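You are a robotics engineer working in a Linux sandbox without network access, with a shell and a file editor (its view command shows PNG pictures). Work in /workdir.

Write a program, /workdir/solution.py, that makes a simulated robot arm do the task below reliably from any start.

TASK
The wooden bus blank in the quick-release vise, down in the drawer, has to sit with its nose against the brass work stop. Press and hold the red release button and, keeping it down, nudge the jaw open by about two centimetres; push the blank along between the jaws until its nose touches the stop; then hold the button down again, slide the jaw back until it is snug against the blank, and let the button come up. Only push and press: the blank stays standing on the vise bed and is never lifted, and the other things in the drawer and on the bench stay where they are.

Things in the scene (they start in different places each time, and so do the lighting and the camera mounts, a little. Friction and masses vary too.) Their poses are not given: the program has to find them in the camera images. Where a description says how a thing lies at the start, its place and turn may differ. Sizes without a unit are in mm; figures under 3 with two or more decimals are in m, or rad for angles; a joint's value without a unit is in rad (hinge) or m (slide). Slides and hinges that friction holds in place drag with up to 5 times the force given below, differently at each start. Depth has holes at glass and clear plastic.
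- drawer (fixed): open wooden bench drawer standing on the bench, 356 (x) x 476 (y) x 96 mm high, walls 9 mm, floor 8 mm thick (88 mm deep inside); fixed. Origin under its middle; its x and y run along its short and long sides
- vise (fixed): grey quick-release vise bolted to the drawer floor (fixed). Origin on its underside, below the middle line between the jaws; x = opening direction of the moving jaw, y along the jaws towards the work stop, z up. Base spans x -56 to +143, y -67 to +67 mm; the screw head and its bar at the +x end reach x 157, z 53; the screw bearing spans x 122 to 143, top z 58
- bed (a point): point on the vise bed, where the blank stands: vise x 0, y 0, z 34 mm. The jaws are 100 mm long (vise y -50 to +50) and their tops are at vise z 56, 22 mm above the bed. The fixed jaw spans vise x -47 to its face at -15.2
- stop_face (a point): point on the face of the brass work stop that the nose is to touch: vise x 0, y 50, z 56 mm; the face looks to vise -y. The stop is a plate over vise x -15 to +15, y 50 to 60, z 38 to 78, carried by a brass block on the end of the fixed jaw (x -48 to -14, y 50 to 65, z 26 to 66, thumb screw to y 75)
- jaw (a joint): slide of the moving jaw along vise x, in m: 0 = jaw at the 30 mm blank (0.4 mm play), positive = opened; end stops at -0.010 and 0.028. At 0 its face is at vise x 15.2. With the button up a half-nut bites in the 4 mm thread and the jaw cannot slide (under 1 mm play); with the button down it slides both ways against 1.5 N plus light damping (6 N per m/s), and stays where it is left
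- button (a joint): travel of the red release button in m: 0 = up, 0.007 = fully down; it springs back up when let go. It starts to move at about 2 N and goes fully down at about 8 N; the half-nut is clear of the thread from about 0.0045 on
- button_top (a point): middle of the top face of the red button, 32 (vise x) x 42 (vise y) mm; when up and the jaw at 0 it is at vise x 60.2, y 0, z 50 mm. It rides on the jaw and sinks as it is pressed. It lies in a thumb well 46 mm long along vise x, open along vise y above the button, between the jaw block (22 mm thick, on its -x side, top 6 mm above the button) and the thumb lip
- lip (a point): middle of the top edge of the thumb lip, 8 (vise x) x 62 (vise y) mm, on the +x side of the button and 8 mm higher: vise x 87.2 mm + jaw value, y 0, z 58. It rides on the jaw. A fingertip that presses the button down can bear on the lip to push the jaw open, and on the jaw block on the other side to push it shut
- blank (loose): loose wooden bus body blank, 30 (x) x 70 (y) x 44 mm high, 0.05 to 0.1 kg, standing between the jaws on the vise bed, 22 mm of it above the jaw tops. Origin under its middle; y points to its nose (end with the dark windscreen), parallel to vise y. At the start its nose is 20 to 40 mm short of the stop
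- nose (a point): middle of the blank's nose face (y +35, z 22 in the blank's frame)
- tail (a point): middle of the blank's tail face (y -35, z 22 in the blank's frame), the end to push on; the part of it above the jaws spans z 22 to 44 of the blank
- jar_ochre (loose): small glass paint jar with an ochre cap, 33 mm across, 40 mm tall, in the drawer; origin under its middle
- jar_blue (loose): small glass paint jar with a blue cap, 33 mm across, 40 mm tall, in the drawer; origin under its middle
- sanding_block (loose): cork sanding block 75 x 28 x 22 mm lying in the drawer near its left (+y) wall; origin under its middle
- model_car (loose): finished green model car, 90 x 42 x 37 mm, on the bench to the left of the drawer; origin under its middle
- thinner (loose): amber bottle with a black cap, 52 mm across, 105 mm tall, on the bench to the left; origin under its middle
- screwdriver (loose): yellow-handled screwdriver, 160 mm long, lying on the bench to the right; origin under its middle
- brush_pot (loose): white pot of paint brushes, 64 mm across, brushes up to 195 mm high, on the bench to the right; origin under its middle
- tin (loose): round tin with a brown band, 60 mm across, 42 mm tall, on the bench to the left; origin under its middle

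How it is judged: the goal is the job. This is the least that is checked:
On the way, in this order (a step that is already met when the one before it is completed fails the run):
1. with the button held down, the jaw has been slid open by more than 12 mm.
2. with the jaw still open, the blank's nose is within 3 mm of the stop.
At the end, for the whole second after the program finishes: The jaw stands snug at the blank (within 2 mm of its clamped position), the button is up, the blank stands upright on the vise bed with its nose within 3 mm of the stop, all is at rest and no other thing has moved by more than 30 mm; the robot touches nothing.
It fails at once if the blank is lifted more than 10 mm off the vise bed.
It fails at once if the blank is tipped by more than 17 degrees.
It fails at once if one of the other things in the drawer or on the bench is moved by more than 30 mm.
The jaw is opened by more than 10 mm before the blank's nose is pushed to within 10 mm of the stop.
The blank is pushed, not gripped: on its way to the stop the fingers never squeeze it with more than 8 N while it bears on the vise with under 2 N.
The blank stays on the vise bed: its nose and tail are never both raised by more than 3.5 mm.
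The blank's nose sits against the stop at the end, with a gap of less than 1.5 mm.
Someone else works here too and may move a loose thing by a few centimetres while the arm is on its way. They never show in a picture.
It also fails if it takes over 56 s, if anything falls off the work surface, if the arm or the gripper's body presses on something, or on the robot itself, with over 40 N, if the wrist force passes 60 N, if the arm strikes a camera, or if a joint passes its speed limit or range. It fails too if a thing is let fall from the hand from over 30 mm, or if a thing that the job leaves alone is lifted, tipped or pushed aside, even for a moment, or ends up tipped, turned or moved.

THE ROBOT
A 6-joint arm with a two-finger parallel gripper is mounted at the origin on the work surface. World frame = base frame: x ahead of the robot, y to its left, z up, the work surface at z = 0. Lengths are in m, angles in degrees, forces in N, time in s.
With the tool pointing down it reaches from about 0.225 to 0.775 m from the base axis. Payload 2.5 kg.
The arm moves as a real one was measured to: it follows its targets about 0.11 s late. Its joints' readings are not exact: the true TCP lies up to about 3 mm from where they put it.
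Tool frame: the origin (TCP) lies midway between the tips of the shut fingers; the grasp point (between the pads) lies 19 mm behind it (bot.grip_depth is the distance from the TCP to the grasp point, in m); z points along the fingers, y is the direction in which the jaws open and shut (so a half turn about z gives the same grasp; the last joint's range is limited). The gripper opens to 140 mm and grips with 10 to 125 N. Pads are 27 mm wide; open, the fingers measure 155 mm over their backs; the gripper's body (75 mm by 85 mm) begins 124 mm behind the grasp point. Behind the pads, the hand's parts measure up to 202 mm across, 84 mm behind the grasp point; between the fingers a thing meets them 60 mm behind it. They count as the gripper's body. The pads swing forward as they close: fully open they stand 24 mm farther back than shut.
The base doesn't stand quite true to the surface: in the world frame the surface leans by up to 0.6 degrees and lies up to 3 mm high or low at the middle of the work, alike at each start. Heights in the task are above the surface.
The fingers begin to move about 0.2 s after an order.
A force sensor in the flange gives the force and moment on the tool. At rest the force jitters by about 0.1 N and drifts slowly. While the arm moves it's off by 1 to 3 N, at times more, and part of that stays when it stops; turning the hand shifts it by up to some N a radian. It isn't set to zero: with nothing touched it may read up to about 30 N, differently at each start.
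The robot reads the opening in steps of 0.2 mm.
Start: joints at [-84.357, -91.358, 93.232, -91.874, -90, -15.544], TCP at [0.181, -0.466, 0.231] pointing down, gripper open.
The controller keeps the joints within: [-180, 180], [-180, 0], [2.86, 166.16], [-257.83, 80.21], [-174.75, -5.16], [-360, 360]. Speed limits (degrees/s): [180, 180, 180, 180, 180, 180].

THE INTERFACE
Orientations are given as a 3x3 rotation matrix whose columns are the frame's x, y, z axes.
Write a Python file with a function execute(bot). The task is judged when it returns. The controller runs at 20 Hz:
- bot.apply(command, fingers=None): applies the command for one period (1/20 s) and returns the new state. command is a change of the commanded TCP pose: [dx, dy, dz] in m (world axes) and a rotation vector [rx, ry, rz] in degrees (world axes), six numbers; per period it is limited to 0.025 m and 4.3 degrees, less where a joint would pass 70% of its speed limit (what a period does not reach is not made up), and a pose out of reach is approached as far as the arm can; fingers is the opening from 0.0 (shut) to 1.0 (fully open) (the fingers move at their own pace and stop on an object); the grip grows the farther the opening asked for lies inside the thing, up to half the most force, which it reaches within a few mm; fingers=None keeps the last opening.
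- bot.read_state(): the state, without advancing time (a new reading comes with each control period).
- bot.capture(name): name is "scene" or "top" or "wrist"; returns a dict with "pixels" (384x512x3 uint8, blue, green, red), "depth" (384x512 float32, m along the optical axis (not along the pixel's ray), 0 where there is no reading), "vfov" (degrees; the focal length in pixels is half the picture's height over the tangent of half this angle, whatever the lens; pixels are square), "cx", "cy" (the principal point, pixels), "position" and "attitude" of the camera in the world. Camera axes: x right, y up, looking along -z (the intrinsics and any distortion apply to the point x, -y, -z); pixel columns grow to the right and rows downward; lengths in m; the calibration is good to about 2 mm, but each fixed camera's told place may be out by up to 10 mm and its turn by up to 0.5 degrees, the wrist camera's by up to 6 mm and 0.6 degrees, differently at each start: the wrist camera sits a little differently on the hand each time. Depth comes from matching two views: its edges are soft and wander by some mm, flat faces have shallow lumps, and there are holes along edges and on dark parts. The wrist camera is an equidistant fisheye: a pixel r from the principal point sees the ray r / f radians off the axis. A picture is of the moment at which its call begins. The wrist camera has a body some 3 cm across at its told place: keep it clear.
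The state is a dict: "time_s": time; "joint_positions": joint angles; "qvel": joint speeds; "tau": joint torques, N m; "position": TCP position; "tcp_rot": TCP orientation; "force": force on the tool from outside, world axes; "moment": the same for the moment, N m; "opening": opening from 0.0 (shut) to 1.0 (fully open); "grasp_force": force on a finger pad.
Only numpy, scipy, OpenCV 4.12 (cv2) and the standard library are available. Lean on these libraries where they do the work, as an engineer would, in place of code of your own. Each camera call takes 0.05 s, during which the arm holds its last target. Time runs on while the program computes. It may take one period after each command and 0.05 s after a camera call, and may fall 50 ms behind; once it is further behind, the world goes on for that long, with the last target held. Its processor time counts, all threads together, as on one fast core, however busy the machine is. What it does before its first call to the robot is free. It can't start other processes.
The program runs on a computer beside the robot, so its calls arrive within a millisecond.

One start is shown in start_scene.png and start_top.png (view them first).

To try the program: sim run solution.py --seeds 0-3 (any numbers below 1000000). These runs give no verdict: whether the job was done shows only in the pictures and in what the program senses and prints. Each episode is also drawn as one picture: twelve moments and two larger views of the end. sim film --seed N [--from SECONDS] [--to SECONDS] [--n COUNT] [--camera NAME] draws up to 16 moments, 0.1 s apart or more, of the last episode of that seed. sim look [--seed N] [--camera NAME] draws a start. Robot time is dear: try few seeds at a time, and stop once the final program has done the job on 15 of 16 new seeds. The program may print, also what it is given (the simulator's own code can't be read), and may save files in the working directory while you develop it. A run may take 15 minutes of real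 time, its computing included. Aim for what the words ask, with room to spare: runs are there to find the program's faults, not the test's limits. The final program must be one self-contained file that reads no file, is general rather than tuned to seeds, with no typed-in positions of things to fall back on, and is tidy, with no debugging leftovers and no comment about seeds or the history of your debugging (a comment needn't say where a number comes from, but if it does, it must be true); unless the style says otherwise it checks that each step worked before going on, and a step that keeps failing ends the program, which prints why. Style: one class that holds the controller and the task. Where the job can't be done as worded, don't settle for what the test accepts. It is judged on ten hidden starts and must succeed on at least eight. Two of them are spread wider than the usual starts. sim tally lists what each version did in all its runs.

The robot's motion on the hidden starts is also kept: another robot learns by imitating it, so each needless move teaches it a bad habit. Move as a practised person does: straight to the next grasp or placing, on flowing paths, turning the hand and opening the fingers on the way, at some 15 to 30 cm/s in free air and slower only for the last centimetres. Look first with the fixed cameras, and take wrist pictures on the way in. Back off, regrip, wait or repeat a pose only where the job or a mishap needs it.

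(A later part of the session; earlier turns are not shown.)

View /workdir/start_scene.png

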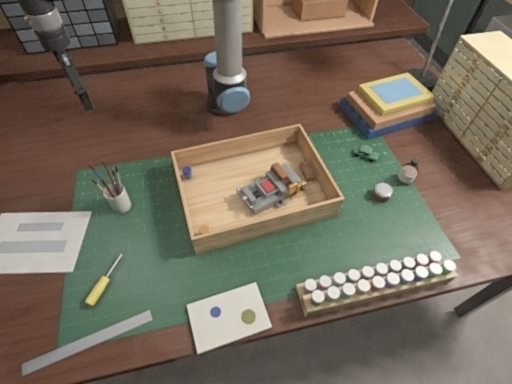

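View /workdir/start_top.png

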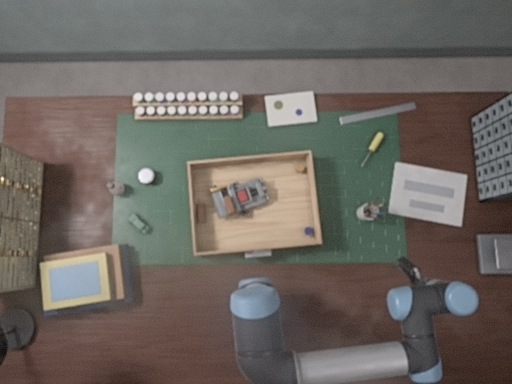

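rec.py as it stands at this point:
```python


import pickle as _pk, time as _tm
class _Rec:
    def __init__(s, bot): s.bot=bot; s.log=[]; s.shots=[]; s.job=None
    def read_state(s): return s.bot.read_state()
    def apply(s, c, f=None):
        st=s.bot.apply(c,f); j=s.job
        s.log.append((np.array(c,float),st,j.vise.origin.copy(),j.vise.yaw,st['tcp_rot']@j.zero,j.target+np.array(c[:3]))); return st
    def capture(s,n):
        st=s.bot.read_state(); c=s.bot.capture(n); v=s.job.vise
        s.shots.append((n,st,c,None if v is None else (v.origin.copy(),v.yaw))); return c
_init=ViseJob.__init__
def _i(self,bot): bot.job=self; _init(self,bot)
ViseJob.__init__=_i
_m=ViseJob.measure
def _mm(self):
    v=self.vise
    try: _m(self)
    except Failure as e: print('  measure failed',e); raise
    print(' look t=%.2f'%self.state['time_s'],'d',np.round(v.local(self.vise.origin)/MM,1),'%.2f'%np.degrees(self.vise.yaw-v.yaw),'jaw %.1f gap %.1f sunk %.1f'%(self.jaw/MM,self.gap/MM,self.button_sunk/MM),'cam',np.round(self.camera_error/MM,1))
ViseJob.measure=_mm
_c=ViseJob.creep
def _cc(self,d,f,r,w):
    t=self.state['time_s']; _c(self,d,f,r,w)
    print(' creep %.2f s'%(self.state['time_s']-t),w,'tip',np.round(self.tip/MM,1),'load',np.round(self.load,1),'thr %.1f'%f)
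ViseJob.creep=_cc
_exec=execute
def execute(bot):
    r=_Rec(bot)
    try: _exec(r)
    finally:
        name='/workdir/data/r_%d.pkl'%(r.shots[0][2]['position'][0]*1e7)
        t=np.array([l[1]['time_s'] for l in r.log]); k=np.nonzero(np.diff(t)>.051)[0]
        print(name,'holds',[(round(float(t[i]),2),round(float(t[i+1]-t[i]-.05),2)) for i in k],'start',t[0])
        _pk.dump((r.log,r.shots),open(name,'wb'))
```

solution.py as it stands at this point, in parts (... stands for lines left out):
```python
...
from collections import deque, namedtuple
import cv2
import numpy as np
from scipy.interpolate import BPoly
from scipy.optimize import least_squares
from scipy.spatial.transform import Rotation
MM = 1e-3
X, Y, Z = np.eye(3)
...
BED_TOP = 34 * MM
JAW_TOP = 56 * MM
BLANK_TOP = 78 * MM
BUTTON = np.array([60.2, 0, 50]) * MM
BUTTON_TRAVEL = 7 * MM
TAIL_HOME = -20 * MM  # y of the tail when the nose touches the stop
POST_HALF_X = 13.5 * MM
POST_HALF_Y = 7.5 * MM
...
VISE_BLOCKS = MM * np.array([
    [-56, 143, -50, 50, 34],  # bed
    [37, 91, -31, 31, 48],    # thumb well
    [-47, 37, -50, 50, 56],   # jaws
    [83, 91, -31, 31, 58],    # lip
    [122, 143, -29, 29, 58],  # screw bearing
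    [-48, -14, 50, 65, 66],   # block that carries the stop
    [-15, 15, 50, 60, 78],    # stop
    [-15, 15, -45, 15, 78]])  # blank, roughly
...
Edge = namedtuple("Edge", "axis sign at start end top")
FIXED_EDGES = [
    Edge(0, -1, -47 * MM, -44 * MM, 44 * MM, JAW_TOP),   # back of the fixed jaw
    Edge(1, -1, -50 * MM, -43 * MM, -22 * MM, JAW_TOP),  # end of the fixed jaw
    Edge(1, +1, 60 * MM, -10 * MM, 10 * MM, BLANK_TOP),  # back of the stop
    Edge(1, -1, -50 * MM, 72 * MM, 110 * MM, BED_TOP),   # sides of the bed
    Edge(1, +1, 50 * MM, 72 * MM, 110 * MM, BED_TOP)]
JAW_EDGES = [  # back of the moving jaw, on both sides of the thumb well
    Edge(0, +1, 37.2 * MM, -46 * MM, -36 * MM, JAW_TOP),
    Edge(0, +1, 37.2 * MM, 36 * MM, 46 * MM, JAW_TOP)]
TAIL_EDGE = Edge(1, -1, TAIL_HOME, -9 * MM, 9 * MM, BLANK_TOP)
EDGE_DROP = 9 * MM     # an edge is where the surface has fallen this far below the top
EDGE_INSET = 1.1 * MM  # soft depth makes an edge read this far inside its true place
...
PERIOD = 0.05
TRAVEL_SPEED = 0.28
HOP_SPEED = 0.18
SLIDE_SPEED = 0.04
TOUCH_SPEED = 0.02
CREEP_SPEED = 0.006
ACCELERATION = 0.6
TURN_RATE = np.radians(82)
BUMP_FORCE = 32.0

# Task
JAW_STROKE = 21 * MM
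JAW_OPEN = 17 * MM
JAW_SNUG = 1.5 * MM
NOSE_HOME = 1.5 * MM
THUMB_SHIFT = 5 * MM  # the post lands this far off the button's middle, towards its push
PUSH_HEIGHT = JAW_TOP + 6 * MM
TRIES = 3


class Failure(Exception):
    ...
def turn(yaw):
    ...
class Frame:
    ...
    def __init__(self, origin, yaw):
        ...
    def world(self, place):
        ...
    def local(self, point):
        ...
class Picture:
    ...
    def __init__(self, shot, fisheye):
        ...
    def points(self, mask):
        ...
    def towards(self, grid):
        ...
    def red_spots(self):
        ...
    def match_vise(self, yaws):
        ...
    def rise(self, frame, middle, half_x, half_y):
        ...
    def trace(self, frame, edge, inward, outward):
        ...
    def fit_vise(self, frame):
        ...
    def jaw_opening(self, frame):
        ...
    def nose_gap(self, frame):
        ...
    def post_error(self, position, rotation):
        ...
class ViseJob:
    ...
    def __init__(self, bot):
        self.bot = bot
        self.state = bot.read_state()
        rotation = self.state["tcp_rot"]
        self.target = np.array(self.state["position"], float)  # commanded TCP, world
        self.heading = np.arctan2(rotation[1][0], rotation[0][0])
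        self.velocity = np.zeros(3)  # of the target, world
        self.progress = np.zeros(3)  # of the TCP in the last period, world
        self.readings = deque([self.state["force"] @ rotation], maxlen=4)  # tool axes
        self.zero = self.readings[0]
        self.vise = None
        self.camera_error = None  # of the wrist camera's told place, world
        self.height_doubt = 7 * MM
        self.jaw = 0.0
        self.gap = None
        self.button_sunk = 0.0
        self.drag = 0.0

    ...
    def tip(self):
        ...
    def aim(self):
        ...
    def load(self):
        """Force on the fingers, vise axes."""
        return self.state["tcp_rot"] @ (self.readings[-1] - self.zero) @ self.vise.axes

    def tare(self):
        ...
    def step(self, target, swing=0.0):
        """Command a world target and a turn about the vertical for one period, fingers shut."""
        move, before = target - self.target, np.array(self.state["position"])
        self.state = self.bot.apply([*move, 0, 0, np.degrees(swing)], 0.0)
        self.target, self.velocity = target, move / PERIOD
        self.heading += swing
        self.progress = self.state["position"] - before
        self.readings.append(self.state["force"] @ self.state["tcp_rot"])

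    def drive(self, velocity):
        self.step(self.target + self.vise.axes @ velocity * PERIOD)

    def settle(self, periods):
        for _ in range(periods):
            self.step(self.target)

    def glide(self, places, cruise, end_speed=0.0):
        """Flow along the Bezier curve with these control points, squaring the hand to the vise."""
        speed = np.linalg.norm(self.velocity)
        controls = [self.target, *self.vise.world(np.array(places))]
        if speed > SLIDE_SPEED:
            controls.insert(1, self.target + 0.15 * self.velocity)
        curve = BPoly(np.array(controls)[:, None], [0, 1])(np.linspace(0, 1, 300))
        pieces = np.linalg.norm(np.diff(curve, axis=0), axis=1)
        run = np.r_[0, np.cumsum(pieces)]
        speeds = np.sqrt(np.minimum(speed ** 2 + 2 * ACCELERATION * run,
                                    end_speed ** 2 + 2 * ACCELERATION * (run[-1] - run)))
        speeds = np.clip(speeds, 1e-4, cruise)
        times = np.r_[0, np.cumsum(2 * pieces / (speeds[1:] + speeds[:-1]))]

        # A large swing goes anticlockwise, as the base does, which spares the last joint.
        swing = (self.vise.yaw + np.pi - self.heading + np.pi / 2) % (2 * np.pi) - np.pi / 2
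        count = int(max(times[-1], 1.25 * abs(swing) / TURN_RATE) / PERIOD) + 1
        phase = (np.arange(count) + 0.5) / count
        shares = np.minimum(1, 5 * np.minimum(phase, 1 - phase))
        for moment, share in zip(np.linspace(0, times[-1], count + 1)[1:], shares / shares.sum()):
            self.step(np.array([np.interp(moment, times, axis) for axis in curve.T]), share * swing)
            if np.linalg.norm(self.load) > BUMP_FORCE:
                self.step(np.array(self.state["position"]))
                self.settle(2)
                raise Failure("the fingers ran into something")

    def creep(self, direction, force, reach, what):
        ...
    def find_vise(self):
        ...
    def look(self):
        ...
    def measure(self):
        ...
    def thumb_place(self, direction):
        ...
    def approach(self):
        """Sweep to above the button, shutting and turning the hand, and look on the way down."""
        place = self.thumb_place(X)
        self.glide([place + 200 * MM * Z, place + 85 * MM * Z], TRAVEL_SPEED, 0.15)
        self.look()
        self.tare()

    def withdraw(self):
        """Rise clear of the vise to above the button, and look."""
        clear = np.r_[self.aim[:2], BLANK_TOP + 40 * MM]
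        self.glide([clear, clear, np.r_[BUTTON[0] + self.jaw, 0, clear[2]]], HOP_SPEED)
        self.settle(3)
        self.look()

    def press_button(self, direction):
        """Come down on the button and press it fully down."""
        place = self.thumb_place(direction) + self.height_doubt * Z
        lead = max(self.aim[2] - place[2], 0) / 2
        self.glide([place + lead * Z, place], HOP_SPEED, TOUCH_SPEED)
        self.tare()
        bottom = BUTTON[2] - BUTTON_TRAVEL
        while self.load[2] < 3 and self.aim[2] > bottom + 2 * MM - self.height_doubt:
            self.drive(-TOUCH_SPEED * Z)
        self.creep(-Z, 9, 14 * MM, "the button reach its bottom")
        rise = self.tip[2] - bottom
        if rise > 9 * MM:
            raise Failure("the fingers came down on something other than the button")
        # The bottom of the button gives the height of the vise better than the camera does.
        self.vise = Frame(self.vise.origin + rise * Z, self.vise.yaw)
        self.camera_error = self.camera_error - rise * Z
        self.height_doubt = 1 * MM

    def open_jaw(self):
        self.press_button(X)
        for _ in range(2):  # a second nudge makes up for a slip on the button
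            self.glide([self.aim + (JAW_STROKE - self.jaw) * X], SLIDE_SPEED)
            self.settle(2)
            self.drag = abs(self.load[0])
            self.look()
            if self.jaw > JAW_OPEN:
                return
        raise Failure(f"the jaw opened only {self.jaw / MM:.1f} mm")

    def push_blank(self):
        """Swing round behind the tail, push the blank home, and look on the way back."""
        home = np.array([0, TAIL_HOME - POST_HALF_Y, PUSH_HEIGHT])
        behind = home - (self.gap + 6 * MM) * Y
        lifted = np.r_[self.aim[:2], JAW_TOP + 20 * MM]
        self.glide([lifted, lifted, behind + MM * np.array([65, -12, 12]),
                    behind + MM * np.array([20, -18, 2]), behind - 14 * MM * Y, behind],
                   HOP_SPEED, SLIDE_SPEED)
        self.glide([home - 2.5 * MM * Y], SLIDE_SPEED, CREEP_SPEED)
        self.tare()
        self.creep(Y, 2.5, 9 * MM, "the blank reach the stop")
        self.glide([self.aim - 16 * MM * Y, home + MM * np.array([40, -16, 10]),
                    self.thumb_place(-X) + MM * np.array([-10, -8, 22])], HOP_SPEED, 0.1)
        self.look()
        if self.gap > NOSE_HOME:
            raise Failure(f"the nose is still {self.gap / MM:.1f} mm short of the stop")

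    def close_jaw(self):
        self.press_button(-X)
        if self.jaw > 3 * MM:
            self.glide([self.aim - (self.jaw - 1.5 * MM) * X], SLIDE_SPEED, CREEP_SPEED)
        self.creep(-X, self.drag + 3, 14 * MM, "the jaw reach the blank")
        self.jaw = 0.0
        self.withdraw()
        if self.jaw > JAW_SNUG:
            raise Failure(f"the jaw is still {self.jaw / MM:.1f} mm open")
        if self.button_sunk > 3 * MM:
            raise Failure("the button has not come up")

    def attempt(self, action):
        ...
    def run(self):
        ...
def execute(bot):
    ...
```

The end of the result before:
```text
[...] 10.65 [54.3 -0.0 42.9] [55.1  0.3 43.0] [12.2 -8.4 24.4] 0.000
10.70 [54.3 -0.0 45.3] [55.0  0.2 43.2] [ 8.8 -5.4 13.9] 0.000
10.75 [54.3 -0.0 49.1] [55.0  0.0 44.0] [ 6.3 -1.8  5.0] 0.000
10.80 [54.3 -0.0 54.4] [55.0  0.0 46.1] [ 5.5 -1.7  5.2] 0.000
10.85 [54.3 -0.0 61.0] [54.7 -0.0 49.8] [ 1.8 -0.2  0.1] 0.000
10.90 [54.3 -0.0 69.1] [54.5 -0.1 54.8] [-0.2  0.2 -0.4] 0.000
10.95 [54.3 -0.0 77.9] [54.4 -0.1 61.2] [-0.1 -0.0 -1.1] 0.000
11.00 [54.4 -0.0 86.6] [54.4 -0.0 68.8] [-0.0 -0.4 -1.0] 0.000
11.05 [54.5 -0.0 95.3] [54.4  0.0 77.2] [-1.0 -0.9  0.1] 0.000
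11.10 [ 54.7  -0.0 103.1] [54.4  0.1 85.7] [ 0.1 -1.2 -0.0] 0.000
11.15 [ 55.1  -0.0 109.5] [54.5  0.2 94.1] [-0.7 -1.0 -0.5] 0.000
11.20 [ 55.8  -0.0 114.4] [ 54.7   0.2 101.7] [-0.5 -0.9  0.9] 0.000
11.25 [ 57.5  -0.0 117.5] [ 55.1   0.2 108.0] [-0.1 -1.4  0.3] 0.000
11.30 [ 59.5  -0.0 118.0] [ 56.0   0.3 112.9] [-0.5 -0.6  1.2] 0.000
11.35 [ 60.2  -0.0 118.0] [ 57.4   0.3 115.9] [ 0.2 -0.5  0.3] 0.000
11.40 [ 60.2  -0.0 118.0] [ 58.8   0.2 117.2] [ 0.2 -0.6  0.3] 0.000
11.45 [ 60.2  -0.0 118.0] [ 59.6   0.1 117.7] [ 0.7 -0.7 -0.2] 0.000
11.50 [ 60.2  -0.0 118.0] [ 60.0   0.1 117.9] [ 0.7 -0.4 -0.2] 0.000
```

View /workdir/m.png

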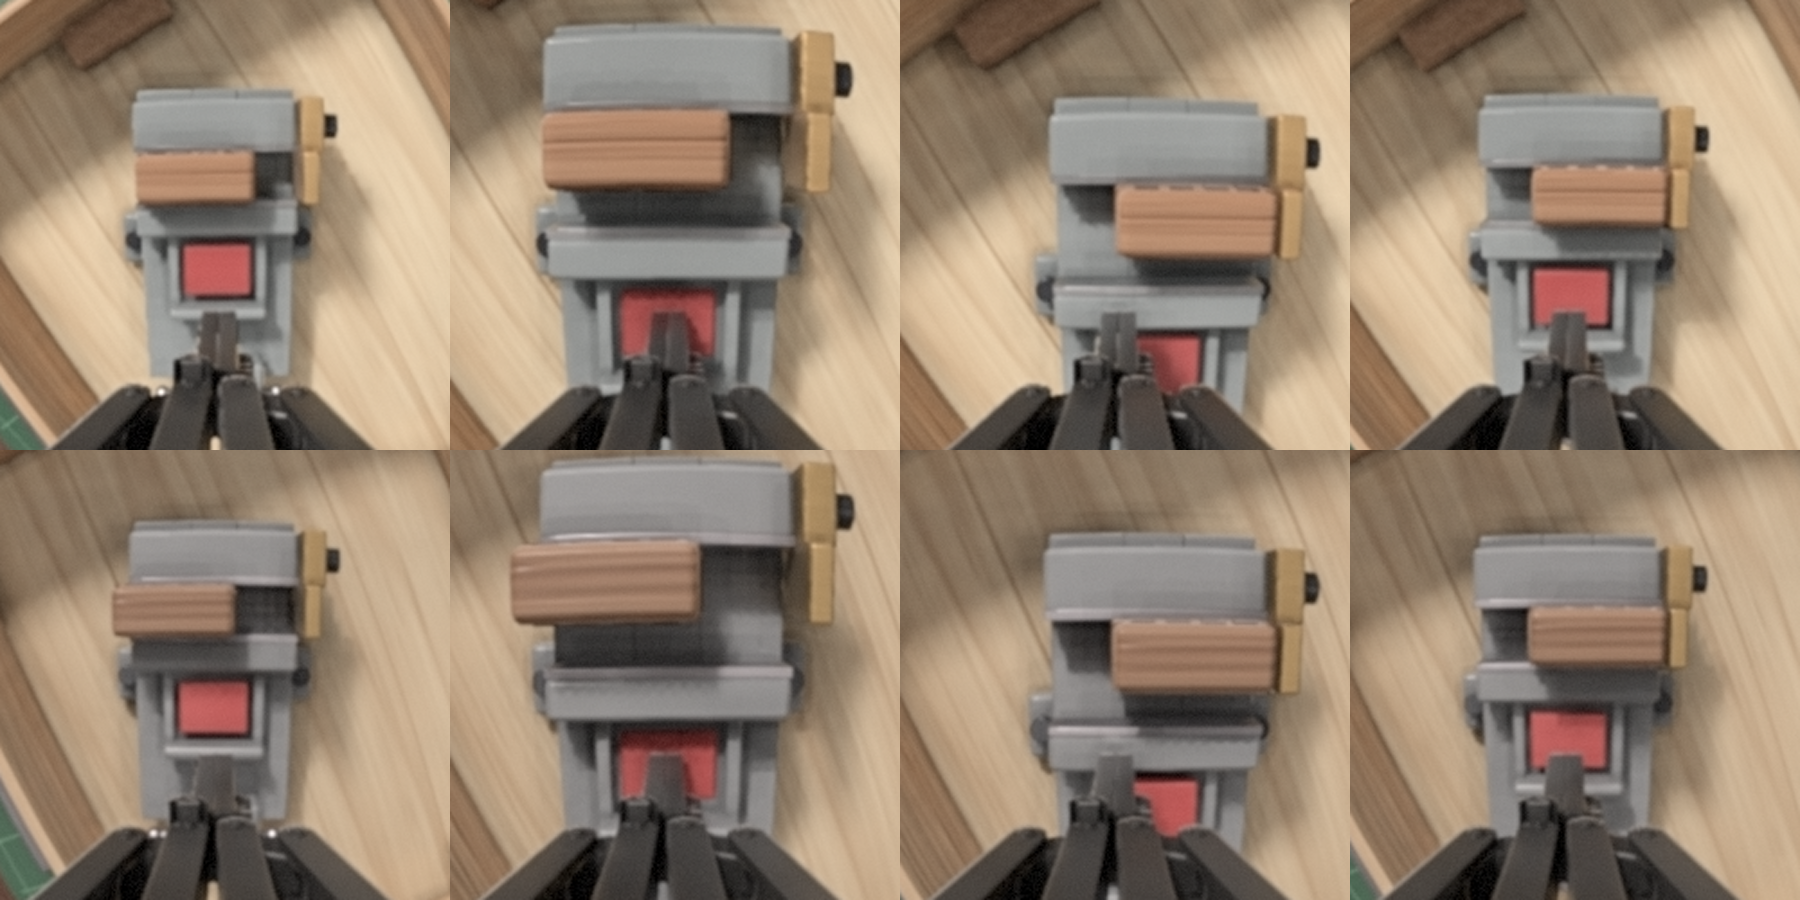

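```bash
cd /workdir; python3 - <<'E'
s=open('solution.py').read()
def rep(a,b):
    global s
    assert s.count(a)==1,a
    s=s.replace(a,b)
rep("""BUMP_FORCE = 32.0
""","""BUMP_FORCE = 35.0
HOLD_FORCE = 13.0    # on the button while the jaw slides
HOLD_GAIN = 0.2 * MM  # per s and N of error in that force
""")
rep("HOLD_FORCE = 13.0    #","HOLD_FORCE = 13.0     #")
rep("JAW_STROKE = 21 * MM","JAW_STROKE = 22 * MM")
rep("NOSE_HOME = 1.5 * MM","NOSE_HOME = 1.0 * MM")
rep("if speed > SLIDE_SPEED:","if speed > 2 * SLIDE_SPEED:")
rep("""            if np.linalg.norm(self.load) > BUMP_FORCE:
                self.step(np.array(self.state["position"]))
                self.settle(2)
                raise Failure("the fingers ran into something")
""","""            self.guard()

    def slide(self, stroke):
        \"\"\"Move by this much along vise x, keeping the button down.\"\"\"
        count = int(abs(stroke) / (SLIDE_SPEED * PERIOD)) + 1
        for _ in range(count):
            self.drive(stroke / (count * PERIOD) * X + HOLD_GAIN * (self.load[2] - HOLD_FORCE) * Z)
            self.guard()
""")
rep("""    def glide(self""","""    def guard(self):
        if np.linalg.norm(self.load) > BUMP_FORCE:
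            self.step(np.array(self.state["position"]))
            self.settle(2)
            raise Failure("the fingers ran into something")

    def glide(self""")
rep("self.glide([self.aim + (JAW_STROKE - self.jaw) * X], SLIDE_SPEED)","self.slide(JAW_STROKE - self.jaw)")
rep("self.glide([self.aim - (self.jaw - 1.5 * MM) * X], SLIDE_SPEED, CREEP_SPEED)","self.slide(1.5 * MM - self.jaw)")
open('solution.py','w').write(s)
E
cat solution.py rec.py > dev.py; sim run dev.py --seeds 4-9 | tee out.txt
```

```text
seed 4: ran (13.05 s)
  peaks (forces smoothed over 0.04 s; joint_speed as a share of its limit): {'wrist_N': 20.03, 'joint_speed': 0.22}
  printed:
     look t=2.90 d [-2.4  3.9 -2. ] -1.44 jaw 1.6 gap 27.9 sunk 0.1 cam [2.2 0.8 0. ]
     creep 0.70 s the button reach its bottom tip [66.8  0.2 47. ] load [ 3.  -5.6 14.4] thr 9.0
     look t=5.25 d [-0.8  0.5 -0.4] 0.08 jaw 18.9 gap 27.9 sunk 6.8 cam [ 2.2  0.8 -4. ]
     creep 0.85 s the blank reach the stop tip [  0.  -25.7  61.9] load [-0.2 -3.1  1.3] thr 2.5
     look t=8.75 d [-0.7 -0.   0.4] -0.05 jaw 20.6 gap -0.5 sunk -0.6 cam [ 2.2  0.8 -4. ]
     creep 0.55 s the button reach its bottom tip [75.8  0.2 42.9] load [ 3.  -5.2 14.1] thr 9.0
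     creep 0.30 s the jaw reach the blank tip [55.5  0.3 43.1] load [ 5.4 -5.7 15.5] thr 4.9
     look t=11.70 d [1.  0.  0.1] -0.30 jaw 1.1 gap -0.9 sunk -0.0 cam [ 2.2  0.8 -4. ]
    Done: jaw at 1.1 mm, nose -0.9 mm from the stop.
    /workdir/data/r_2659566.pkl holds [(2.9, 0.05), (5.25, 0.05), (8.75, 0.05)] start 0.15
seed 5: ran (12.35 s)
  peaks (forces smoothed over 0.04 s; joint_speed as a share of its limit): {'wrist_N': 23.52, 'joint_speed': 0.21}
  printed:
     look t=2.50 d [-1.7 -0.7 -0.7] 0.13 jaw 1.9 gap 19.1 sunk 0.3 cam [4.6 2.7 0. ]
     creep 0.70 s the button reach its bottom tip [67.1  0.2 45.9] load [ 2.9 -5.3 15. ] thr 9.0
     look t=4.90 d [ 0.2 -0.1  0.1] -0.06 jaw 18.1 gap 19.6 sunk 7.0 cam [ 4.6  2.7 -2.9]
     creep 0.60 s the blank reach the stop tip [  0.  -27.2  61.9] load [ 1.5 -3.2  2.6] thr 2.5
     look t=7.90 d [-0.4  0.   0.1] 0.08 jaw 18.9 gap -0.4 sunk -0.3 cam [ 4.6  2.7 -2.9]
     creep 0.40 s the button reach its bottom tip [74.1  0.2 42.7] load [ 2.7 -5.6 14.4] thr 9.0
     creep 0.60 s the jaw reach the blank tip [54.5  0.3 43.1] load [10.  -6.5 16.9] thr 9.3
     look t=11.00 d [ 0.1 -0.2 -0.1] -0.20 jaw 0.9 gap -0.9 sunk 0.3 cam [ 4.6  2.7 -2.6]
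    Done: jaw at 0.9 mm, nose -0.9 mm from the stop.
    /workdir/data/r_2760497.pkl holds [(2.5, 0.05), (4.9, 0.05), (7.9, 0.05)] start 0.15
seed 6: ran (13.4 s)
  peaks (forces smoothed over 0.04 s; joint_speed as a share of its limit): {'wrist_N': 26.48, 'joint_speed': 0.27}
  printed:
     look t=2.60 d [-2.7 -0.8  3. ] -0.93 jaw 1.4 gap 36.2 sunk -0.1 cam [ 2.9 -0.9  0. ]
     creep 0.70 s the button reach its bottom tip [66.6  0.2 38.9] load [ 2.5 -5.5 15.7] thr 9.0
     look t=5.30 d [-0.7  0.5  0.1] 0.15 jaw 19.0 gap 36.4 sunk 6.9 cam [ 2.9 -0.9  4.1]
     creep 0.85 s the blank reach the stop tip [  0.  -25.8  61.9] load [ 0.4 -5.   4.6] thr 2.5
     look t=9.00 d [-0.6  0.1  0.2] -0.12 jaw 20.4 gap -0.4 sunk -0.7 cam [ 2.9 -0.9  4.1]
     creep 0.40 s the button reach its bottom tip [75.6  0.2 42.7] load [-0.3 -7.5 17.7] thr 9.0
     creep 0.50 s the jaw reach the blank tip [55.3  0.4 43.2] load [ 9.7 -6.9 15.5] thr 8.3
     look t=12.05 d [ 0.5 -0.1  0. ] -0.12 jaw 0.7 gap -0.1 sunk 0.0 cam [ 2.9 -0.9  4.4]
    Done: jaw at 0.7 mm, nose -0.1 mm from the stop.
    /workdir/data/r_3014755.pkl holds [(2.6, 0.05), (5.3, 0.05), (9.0, 0.05)] start 0.15
seed 7: ran (13.7 s)
  peaks (forces smoothed over 0.04 s; joint_speed as a share of its limit): {'wrist_N': 20.15, 'joint_speed': 0.29}
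  printed:
     look t=2.90 d [ 3.7 -1.2  5.6] -2.69 jaw 1.6 gap 28.9 sunk -0.0 cam [ 0.3 -0.5 -0. ]
     creep 0.65 s the button reach its bottom tip [66.9  0.2 42.3] load [-1.8 -3.6 13.6] thr 9.0
     look t=5.40 d [-0.7  0.3  0.1] -0.22 jaw 19.4 gap 29.9 sunk 6.9 cam [ 0.3 -0.5  0.7]
     creep 0.85 s the blank reach the stop tip [  0.  -25.6  62. ] load [ 0.8 -3.2  1.1] thr 2.5
     look t=8.95 d [-0.6  0.5  0.3] 0.32 jaw 20.1 gap 0.1 sunk -0.3 cam [ 0.3 -0.5  0.7]
     creep 0.60 s the button reach its bottom tip [75.3  0.2 42.5] load [-2.3 -5.  13. ] thr 9.0
     creep 0.70 s the jaw reach the blank tip [54.7  0.5 43.2] load [10.2 -3.7 13.6] thr 8.6
     look t=12.35 d [ 0.9 -0.3 -0.1] -0.28 jaw 0.4 gap -0.9 sunk -0.1 cam [ 0.3 -0.5  1.2]
    Done: jaw at 0.4 mm, nose -0.9 mm from the stop.
    /workdir/data/r_2597801.pkl holds [(2.9, 0.05), (5.4, 0.05), (8.95, 0.05)] start 0.15
seed 8: ran (13.05 s)
  peaks (forces smoothed over 0.04 s; joint_speed as a share of its limit): {'wrist_N': 20.11, 'joint_speed': 0.24}
  printed:
     look t=2.80 d [-4.6 -5.1  4.1] -2.47 jaw 1.4 gap 29.9 sunk 0.4 cam [-0.4 -1.  -0. ]
     creep 0.60 s the button reach its bottom tip [66.6  0.2 41.6] load [ 0.7 -5.7 15.7] thr 9.0
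     look t=5.30 d [ 0.2 -0.3 -0. ] -0.09 jaw 18.6 gap 29.1 sunk 7.0 cam [-0.4 -1.   1.4]
     creep 0.70 s the blank reach the stop tip [  0.  -26.6  61.9] load [ 0.3 -2.6  3.1] thr 2.5
     look t=8.65 d [-0.9  0.   0.4] 0.19 jaw 20.4 gap -0.4 sunk 0.0 cam [-0.4 -1.   1.4]
     creep 0.40 s the button reach its bottom tip [75.6  0.1 42.7] load [-0.1 -5.5 12.9] thr 9.0
     creep 0.50 s the jaw reach the blank tip [55.3  0.3 43.2] load [ 7.7 -6.5 15.8] thr 7.4
     look t=11.70 d [ 0.4  0.3 -0.1] -0.29 jaw 1.1 gap -0.4 sunk 0.2 cam [-0.4 -1.   1.7]
    Done: jaw at 1.1 mm, nose -0.4 mm from the stop.
    /workdir/data/r_2980084.pkl holds [(2.8, 0.05), (5.3, 0.05), (8.65, 0.05)] start 0.15
seed 9: ran (13.9 s)
  peaks (forces smoothed over 0.04 s; joint_speed as a share of its limit): {'wrist_N': 20.55, 'joint_speed': 0.3}
  printed:
     look t=3.05 d [ 3.5 -3.2  7.2] -0.71 jaw 1.9 gap 29.4 sunk 1.4 cam [2.2 2.6 0. ]
     creep 0.65 s the button reach its bottom tip [67.2  0.2 39.3] load [-3.  -4.4 15.5] thr 9.0
     look t=5.70 d [ 1.  -0.  -0.3] 0.08 jaw 19.0 gap 29.9 sunk 8.2 cam [2.2 2.6 3.7]
     creep 0.65 s the blank reach the stop tip [  0.1 -26.9  62. ] load [-0.7 -2.6  0.8] thr 2.5
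     look t=9.05 d [-0.8 -0.1  0.1] -0.14 jaw 19.9 gap -0.4 sunk 0.3 cam [2.2 2.6 3.7]
     creep 0.70 s the button reach its bottom tip [75.1  0.2 43. ] load [-3.8 -5.3 15.8] thr 9.0
     creep 0.75 s the jaw reach the blank tip [54.4  0.4 43.3] load [ 7.2 -4.5 14.2] thr 7.0
     look t=12.55 d [0.1 0.3 0.1] -0.15 jaw 0.1 gap -0.6 sunk 1.1 cam [2.2 2.6 3.6]
    Done: jaw at 0.1 mm, nose -0.6 mm from the stop.
    /workdir/data/r_2790831.pkl holds [(3.05, 0.05), (5.7, 0.05), (9.05, 0.05)] start 0.15
seed 4 drawn, picture: /workdir/pics/film_34_4.png
seed 5 drawn, picture: /workdir/pics/film_34_5.png
seed 6 drawn, picture: /workdir/pics/film_34_6.png
seed 7 drawn, picture: /workdir/pics/film_34_7.png
seed 8 drawn, picture: /workdir/pics/film_34_8.png
seed 9 drawn, picture: /workdir/pics/film_34_9.png
6 run
```

```bash
cd /workdir; python3 - <<'E'
s=open('solution.py').read()
def rep(a,b):
    global s
    assert s.count(a)==1,a
    s=s.replace(a,b)
rep("JAW_SNUG = 1.5 * MM","JAW_SNUG = 2.0 * MM")
rep("BLANK_TOP + 40 * MM]","BLANK_TOP + 28 * MM]")
rep("home - 2.5 * MM * Y","home - 1.5 * MM * Y")
open('solution.py','w').write(s)
E
cat > inj.py <<'E'

_n={}
def _once(k):
    _n[k]=_n.get(k,0)+1; return _n[k]==1
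_c2=ViseJob.creep; _s2=ViseJob.slide
def _c3(self,d,f,r,w):
    if 'stop' in w and _once('push'): print(' INJ short push'); return
    if 'jaw' in w and _once('close'): print(' INJ short close'); return
    _c2(self,d,f,r,w)
def _s3(self,st):
    if st>0 and _once('open'): st=.009
    if st<0 and _once('shut'): st+=.006
    _s2(self,st)
ViseJob.creep=_c3; ViseJob.slide=_s3
_cj=ViseJob.close_jaw
def _cj2(self):
    _cj(self)
    if _once('cycle'): self.gap=.002; print(' INJ second cycle')
ViseJob.close_jaw=_cj2
E
cat > inj2.py <<'E'

_st=ViseJob.step
def _st2(self,t,sw=0.):
    _st(self,t,sw)
    a=self.aim
    if self.camera_error is not None and abs(a[0])<.0005 and abs(a[2]-.062)<.001 and len(self.bot.log)%3==0:
        p=Picture(self.bot.capture('wrist'),True); p.position-=self.camera_error
        y=max(self.tip[1]+.0075,TAIL_HOME-self.gap)
        try: print('  push y %.1f'%(self.tip[1]/MM),[round(float(p.rise(self.vise,np.array([-.004,y+k,BLANK_TOP]),.005,.004))/MM,1) for k in (.02,.06)],np.round(self.load,1))
        except Failure: pass
ViseJob.step=_st2
E
cat solution.py rec.py inj.py > dev.py; sim run dev.py --seeds 10; cat solution.py rec.py inj2.py > dev2.py; sim run dev2.py --seeds 6
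```

```text
seed 10: ran (4.25 s)
  peaks (forces smoothed over 0.04 s; joint_speed as a share of its limit): {'wrist_N': 5.06, 'joint_speed': 0.3}
  printed:
    Stopped: the fingers ran into something.
    /workdir/data/r_3033184.pkl holds [] start 0.15
seed 10 drawn, picture: /workdir/pics/film_35_10.png
1 run
seed 6: ran (13.75 s)
  peaks (forces smoothed over 0.04 s; joint_speed as a share of its limit): {'wrist_N': 27.06, 'joint_speed': 0.27}
  printed:
     look t=2.60 d [-2.7 -0.8  3. ] -0.93 jaw 1.4 gap 36.2 sunk -0.1 cam [ 2.9 -0.9  0. ]
     creep 0.70 s the button reach its bottom tip [66.6  0.2 38.9] load [ 2.5 -5.5 15.7] thr 9.0
     look t=5.30 d [-0.7  0.5  0.1] 0.15 jaw 19.0 gap 36.4 sunk 6.9 cam [ 2.9 -0.9  4.1]
      push y -72.9 [0.8, 0.5] [ 0.  -0.4 -0.6]
      push y -65.9 [0.8, 0.4] [ 0.7  0.1 -0.4]
      push y -59.9 [0.8, 0.5] [ 0.9 -0.6  0.2]
      push y -53.9 [0.7, 0.4] [ 0.9 -1.2  0.2]
      push y -47.9 [0.7, 0.3] [ 0.4 -0.8  0.8]
      push y -42.0 [0.7, 0.3] [ 1.2 -0.8 -0.2]
      push y -36.0 [0.7, 0.3] [-0.1 -0.6  0.8]
      push y -30.4 [0.6, 0.3] [0.5 0.3 0.1]
      push y -28.4 [0.7, 0.3] [ 0.5 -0.3  0.3]
      push y -27.5 [0.7, 0.2] [ 0.5 -0.2 -0.5]
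      push y -26.6 [0.6, 0.3] [ 0.2 -0.2 -0.5]
      push y -25.9 [0.7, 0.2] [ 0.3 -3.4  3.3]
     creep 0.85 s the blank reach the stop tip [  0.  -25.9  61.9] load [ 0.3 -3.4  3.3] thr 2.5
     look t=9.40 d [-0.7 -0.   0.1] -0.07 jaw 20.4 gap -0.4 sunk -0.2 cam [ 2.9 -0.9  4.1]
     creep 0.40 s the button reach its bottom tip [75.6  0.2 42.8] load [ 0.8 -7.4 18.4] thr 9.0
     creep 0.50 s the jaw reach the blank tip [55.3  0.4 43.3] load [ 9.7 -6.1 16.4] thr 8.3
     look t=12.40 d [ 0.8 -0.1  0.1] -0.02 jaw 0.4 gap -0.5 sunk 0.0 cam [ 2.9 -0.9  4.4]
    Done: jaw at 0.4 mm, nose -0.5 mm from the stop.
    /workdir/data/r_3014755.pkl holds [(2.6, 0.05), (5.3, 0.05), (6.5, 0.05), (6.7, 0.05), (6.9, 0.05), (7.1, 0.05), (7.3, 0.05), (7.5, 0.05), (7.7, 0.05), (7.9, 0.05), (8.1, 0.05), (8.3, 0.05), (8.5, 0.05), (8.7, 0.05), (9.4, 0.05)] start 0.15
seed 6 drawn, picture: /workdir/pics/film_36_6.png
1 run
```

```bash
cd /workdir; python3 - <<'E'
import pickle,glob,numpy as np
np.set_printoptions(precision=1,suppress=True,linewidth=200)
log,_=pickle.load(open('data/r_3033184.pkl','rb'))
for c,s,*r in log[::3]+log[-4:]: print(round(s['time_s'],2),s['position']*1e3,s['force'],s['force']@s['tcp_rot'],s['joint_positions'][[0,5]])
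for f in glob.glob('data/r_*.pkl'):
    log,sh=pickle.load(open(f,'rb'))
    if len(sh)<3: continue
    a=log[0][1];b=sh[2][1]
    print(f,'world',a['force'],b['force'],'tool',a['force']@a['tcp_rot'],b['force']@b['tcp_rot'])
E
```

View /workdir/pics/film_35_10.png

```text
0.15 [ 180.8 -466.2  231.2] [ 3.  16.5  9.4] [-14.3  -8.8  -9.4] [-84.3 -15.5]
0.3 [ 182.9 -463.1  231.3] [ 1.9 15.7  9.6] [-13.8  -7.7  -9.6] [-84.1 -16.2]
0.45 [ 190.9 -452.1  231.7] [ 2.7 15.   8.5] [-12.3  -9.   -8.5] [-82.9 -19. ]
0.6 [ 206.3 -430.9  232.6] [ 2.2 15.5  9.5] [-11.7 -10.4  -9.5] [-80.7 -24. ]
0.75 [ 227.9 -401.2  233.6] [ 3.8 15.   9.5] [ -8.2 -13.2  -9.5] [-77.3 -31.2]
0.9 [ 251.2 -369.   234.5] [ 2.9 15.1  9.3] [ -6.  -14.2  -9.3] [-73.2 -39.2]
1.05 [ 274.6 -336.5  234.9] [ 4.1 13.4  9.4] [ -1.1 -14.   -9.4] [-68.8 -47. ]
1.2 [ 298.  -304.1  234.9] [ 4.4 14.2  9.2] [  2.  -14.8  -9.2] [-63.9 -54.5]
1.35 [ 321.4 -271.7  234.5] [ 4.7 12.9  9.2] [  5.4 -12.6  -9.2] [-58.8 -61.6]
1.5 [ 344.8 -239.3  233.5] [ 5.5 12.6  9.7] [  8.6 -10.8  -9.7] [-53.4 -68.5]
1.65 [ 368.2 -206.9  231.9] [ 5.3 13.4  9.3] [10.8 -9.5 -9.3] [-47.8 -75.2]
1.8 [ 391.5 -174.5  229.6] [ 6.2 13.  10.4] [ 13.1  -6.1 -10.4] [-42.2 -81.9]
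1.95 [ 414.8 -142.2  226.3] [ 6.4 13.6  9.5] [14.7 -3.4 -9.5] [-36.7 -88.6]
2.1 [ 438.  -110.   221.7] [ 7.5 13.2  9.6] [15.2  1.  -9.6] [-31.4 -95.6]
2.25 [461.1 -77.9 215.5] [ 8.  13.2  9.2] [14.7  4.7 -9.2] [ -26.2 -102.7]
2.4 [483.9 -46.3 206.8] [ 8.6 14.3  9.1] [14.5  8.3 -9.1] [ -21.5 -109.9]
2.55 [506.1 -15.7 193.9] [ 9.2 14.6 11. ] [ 13.2  11.2 -11. ] [ -17.1 -115.2]
2.7 [525.5  11.3 173.6] [10.  15.1  9.7] [12.2 13.5 -9.7] [ -13.5 -118. ]
2.85 [534.5  24.8 148.4] [10.2 17.   4.6] [13.2 14.8 -4.6] [ -11.9 -119.3]
2.8 [533.1  22.2 156.3] [10.3 16.7  9. ] [13.  14.7 -9. ] [ -12.2 -119. ]
2.85 [534.5  24.8 148.4] [10.2 17.   4.6] [13.2 14.8 -4.6] [ -11.9 -119.3]
2.9 [533.5  24.6 148.1] [ 8.9 14.7  6.7] [11.3 13.  -6.8] [ -11.9 -119.7]
2.95 [533.5  23.4 152.3] [ 8.8 15.5 10.1] [ 12.   13.1 -10.1] [ -12.  -119.9]
data/r_2980084.pkl world [-0.7 -0.3  7.8] [12.7 11.5  8.1] tool [ 0.   0.7 -7.8] [12.1 12.1 -8.1]
data/r_2760497.pkl world [  1.5 -11.5  -2. ] [  1.9 -16.8  -1.2] tool [11.3  2.8  2. ] [-12.6  11.2   1.2]
data/r_3014755.pkl world [-4.6 12.2  1.2] [-11.6   4.5   1.9] tool [-13.1  -0.1  -1.2] [  1.7 -12.3  -1.9]
data/r_2790831.pkl world [-5.1 -3.5 -6.8] [-12.6  -2.   -6.7] tool [1.4 6.  6.8] [  5.2 -11.7   6.7]
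data/r_2640716.pkl world [ 1.4 -9.5 -3.9] [-11.    4.   11.7] tool [9.4 2.2 3.9] [  4.2 -10.9 -11.7]
data/r_2916253.pkl world [ 4.3 -0.   0.9] [ 2.  -0.9  0.1] tool [ 1.6 -4.  -0.9] [-0.1  2.2 -0.1]
data/r_2790613.pkl world [ -0.7  -3.4 -13.4] [ -2.6   2.1 -14. ] tool [ 3.   1.9 13.4] [ 0.1 -3.4 14. ]
data/r_2597801.pkl world [ 2.3 -9.1  0.6] [ -3.3 -10.9   0.4] tool [ 9.3  1.1 -0.6] [-9.  -7.  -0.4]
data/r_2659566.pkl world [-11.4  -1.6  -3. ] [-1.2  2.1 -2.6] tool [-2.6 11.3  3. ] [ 1.3 -2.   2.6]
```

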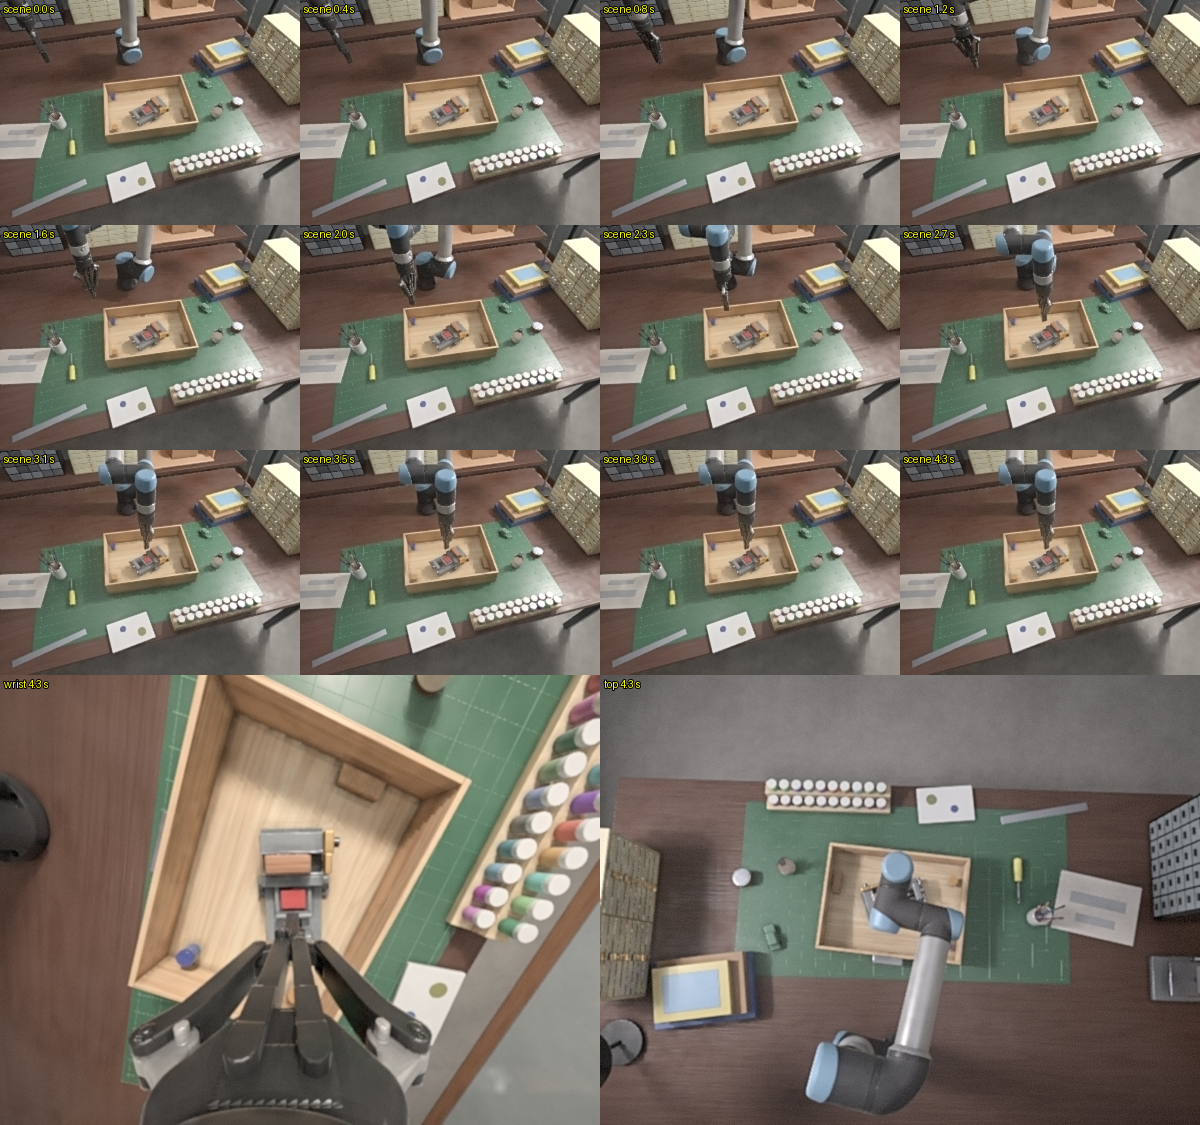

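```bash
cd /workdir; python3 - <<'E'
s=open('solution.py').read()
def rep(a,b):
    global s
    assert s.count(a)==1,a
    s=s.replace(a,b)
rep("""deque([self.state["force"] @ rotation], maxlen=4)  # tool axes""","""deque([np.array(self.state["force"])], maxlen=4)  # world""")
rep("""return self.state["tcp_rot"] @ (self.readings[-1] - self.zero) @ self.vise.axes""","""return (self.readings[-1] - self.zero) @ self.vise.axes""")
rep("""self.readings.append(self.state["force"] @ self.state["tcp_rot"])""","""self.readings.append(np.array(self.state["force"]))""")
rep("""share * swing)
            self.guard()
""","""share * swing)
            self.guard()
            if abs(swing) > 0.2:  # turning the hand shifts the sensor's zero
                self.tare()
""")
rep("""        self.look()
        self.tare()
""","""        self.tare()
        self.look()
""")
open('solution.py','w').write(s)
E
sed -i "s/st\['tcp_rot'\]@j.zero/j.zero.copy()/" rec.py
cat solution.py rec.py inj.py > dev.py; sim run dev.py --seeds 10
```

```text
seed 10: ran (27.0 s)
  peaks (forces smoothed over 0.04 s; joint_speed as a share of its limit): {'wrist_N': 22.23, 'joint_speed': 0.3}
  printed:
     look t=2.80 d [ 3.9 -9.3  0.4] 1.34 jaw 1.6 gap 19.4 sunk 0.6 cam [-1.9 -3.6 -0. ]
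     creep 1.05 s the button reach its bottom tip [66.9  0.2 44.9] load [-2.  -4.4 14. ] thr 9.0
     look t=5.20 d [ 0.5  1.1 -0.3] -0.20 jaw 7.6 gap 19.7 sunk 7.2 cam [-1.9 -3.6 -1.9]
     look t=5.75 d [ 0.  -0.1 -0. ] 0.13 jaw 21.5 gap 19.9 sunk 7.4 cam [-1.9 -3.6 -1.9]
     INJ short push
     look t=8.15 d [-0.2 -0.2  0. ] -0.04 jaw 22.4 gap 2.9 sunk 0.1 cam [-1.9 -3.6 -1.9]
     look t=8.80 d [ 0.6 -0.3  0.2] -0.22 jaw 22.2 gap 3.6 sunk 0.7 cam [-1.9 -3.6 -1.9]
    Trying again: the nose is still 2.9 mm short of the stop.
     creep 0.70 s the blank reach the stop tip [  0.  -25.7  62. ] load [ 0.4 -4.6  4.3] thr 2.5
     look t=11.45 d [-0.9  0.5 -0.2] 0.11 jaw 22.6 gap -0.9 sunk 0.3 cam [-1.9 -3.6 -1.9]
     creep 0.35 s the button reach its bottom tip [77.9  0.2 43.1] load [-2.7 -5.2 15.1] thr 9.0
     INJ short close
     look t=13.75 d [ 0.  -0.4  0.2] 0.22 jaw 9.9 gap -0.9 sunk 0.5 cam [-1.9 -3.6 -2. ]
     look t=14.25 d [0.3 0.2 0.1] -0.27 jaw 9.6 gap -0.5 sunk 0.6 cam [-1.9 -3.6 -2. ]
    Trying again: the jaw is still 9.9 mm open.
     creep 0.55 s the button reach its bottom tip [64.9  0.1 42.8] load [-2.  -4.9 14.8] thr 9.0
     creep 0.75 s the jaw reach the blank tip [54.5  0.3 43.2] load [ 9.4 -5.4 14.7] thr 8.3
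     look t=17.60 d [-0.  -0.4 -0.1] 0.29 jaw 0.1 gap -0.6 sunk 0.5 cam [-1.9 -3.6 -1.8]
     INJ second cycle
     creep 0.70 s the button reach its bottom tip [65.4  0.2 43. ] load [-2.9 -5.8 15.5] thr 9.0
     look t=19.85 d [ 0.3  0.7 -0.3] -0.10 jaw 20.0 gap -0.6 sunk 7.3 cam [-1.9 -3.6 -1.8]
     creep 0.60 s the blank reach the stop tip [  0.  -26.2  62. ] load [ 0.3 -4.3  3.2] thr 2.5
     look t=22.30 d [-0.2 -0.2  0.1] 0.05 jaw 20.4 gap -0.9 sunk 0.2 cam [-1.9 -3.6 -1.8]
     creep 0.35 s the button reach its bottom tip [75.6  0.2 43.1] load [-3.1 -5.6 15.6] thr 9.0
     creep 0.90 s the jaw reach the blank tip [53.7  0.4 43.3] load [ 8.8 -4.8 14.6] thr 8.7
     look t=25.65 d [-0.3 -0.4  0.2] -0.05 jaw 0.4 gap -0.9 sunk 0.4 cam [-1.9 -3.6 -1.9]
    Done: jaw at 0.4 mm, nose -0.9 mm from the stop.
    /workdir/data/r_3033184.pkl holds [(2.8, 0.05), (5.2, 0.05), (5.75, 0.05), (8.15, 0.05), (8.8, 0.05), (11.45, 0.05), (13.75, 0.05), (14.25, 0.05), (17.6, 0.05), (19.85, 0.05), (22.3, 0.05)] start 0.15
seed 10 drawn, picture: /workdir/pics/film_37_10.png
1 run
```

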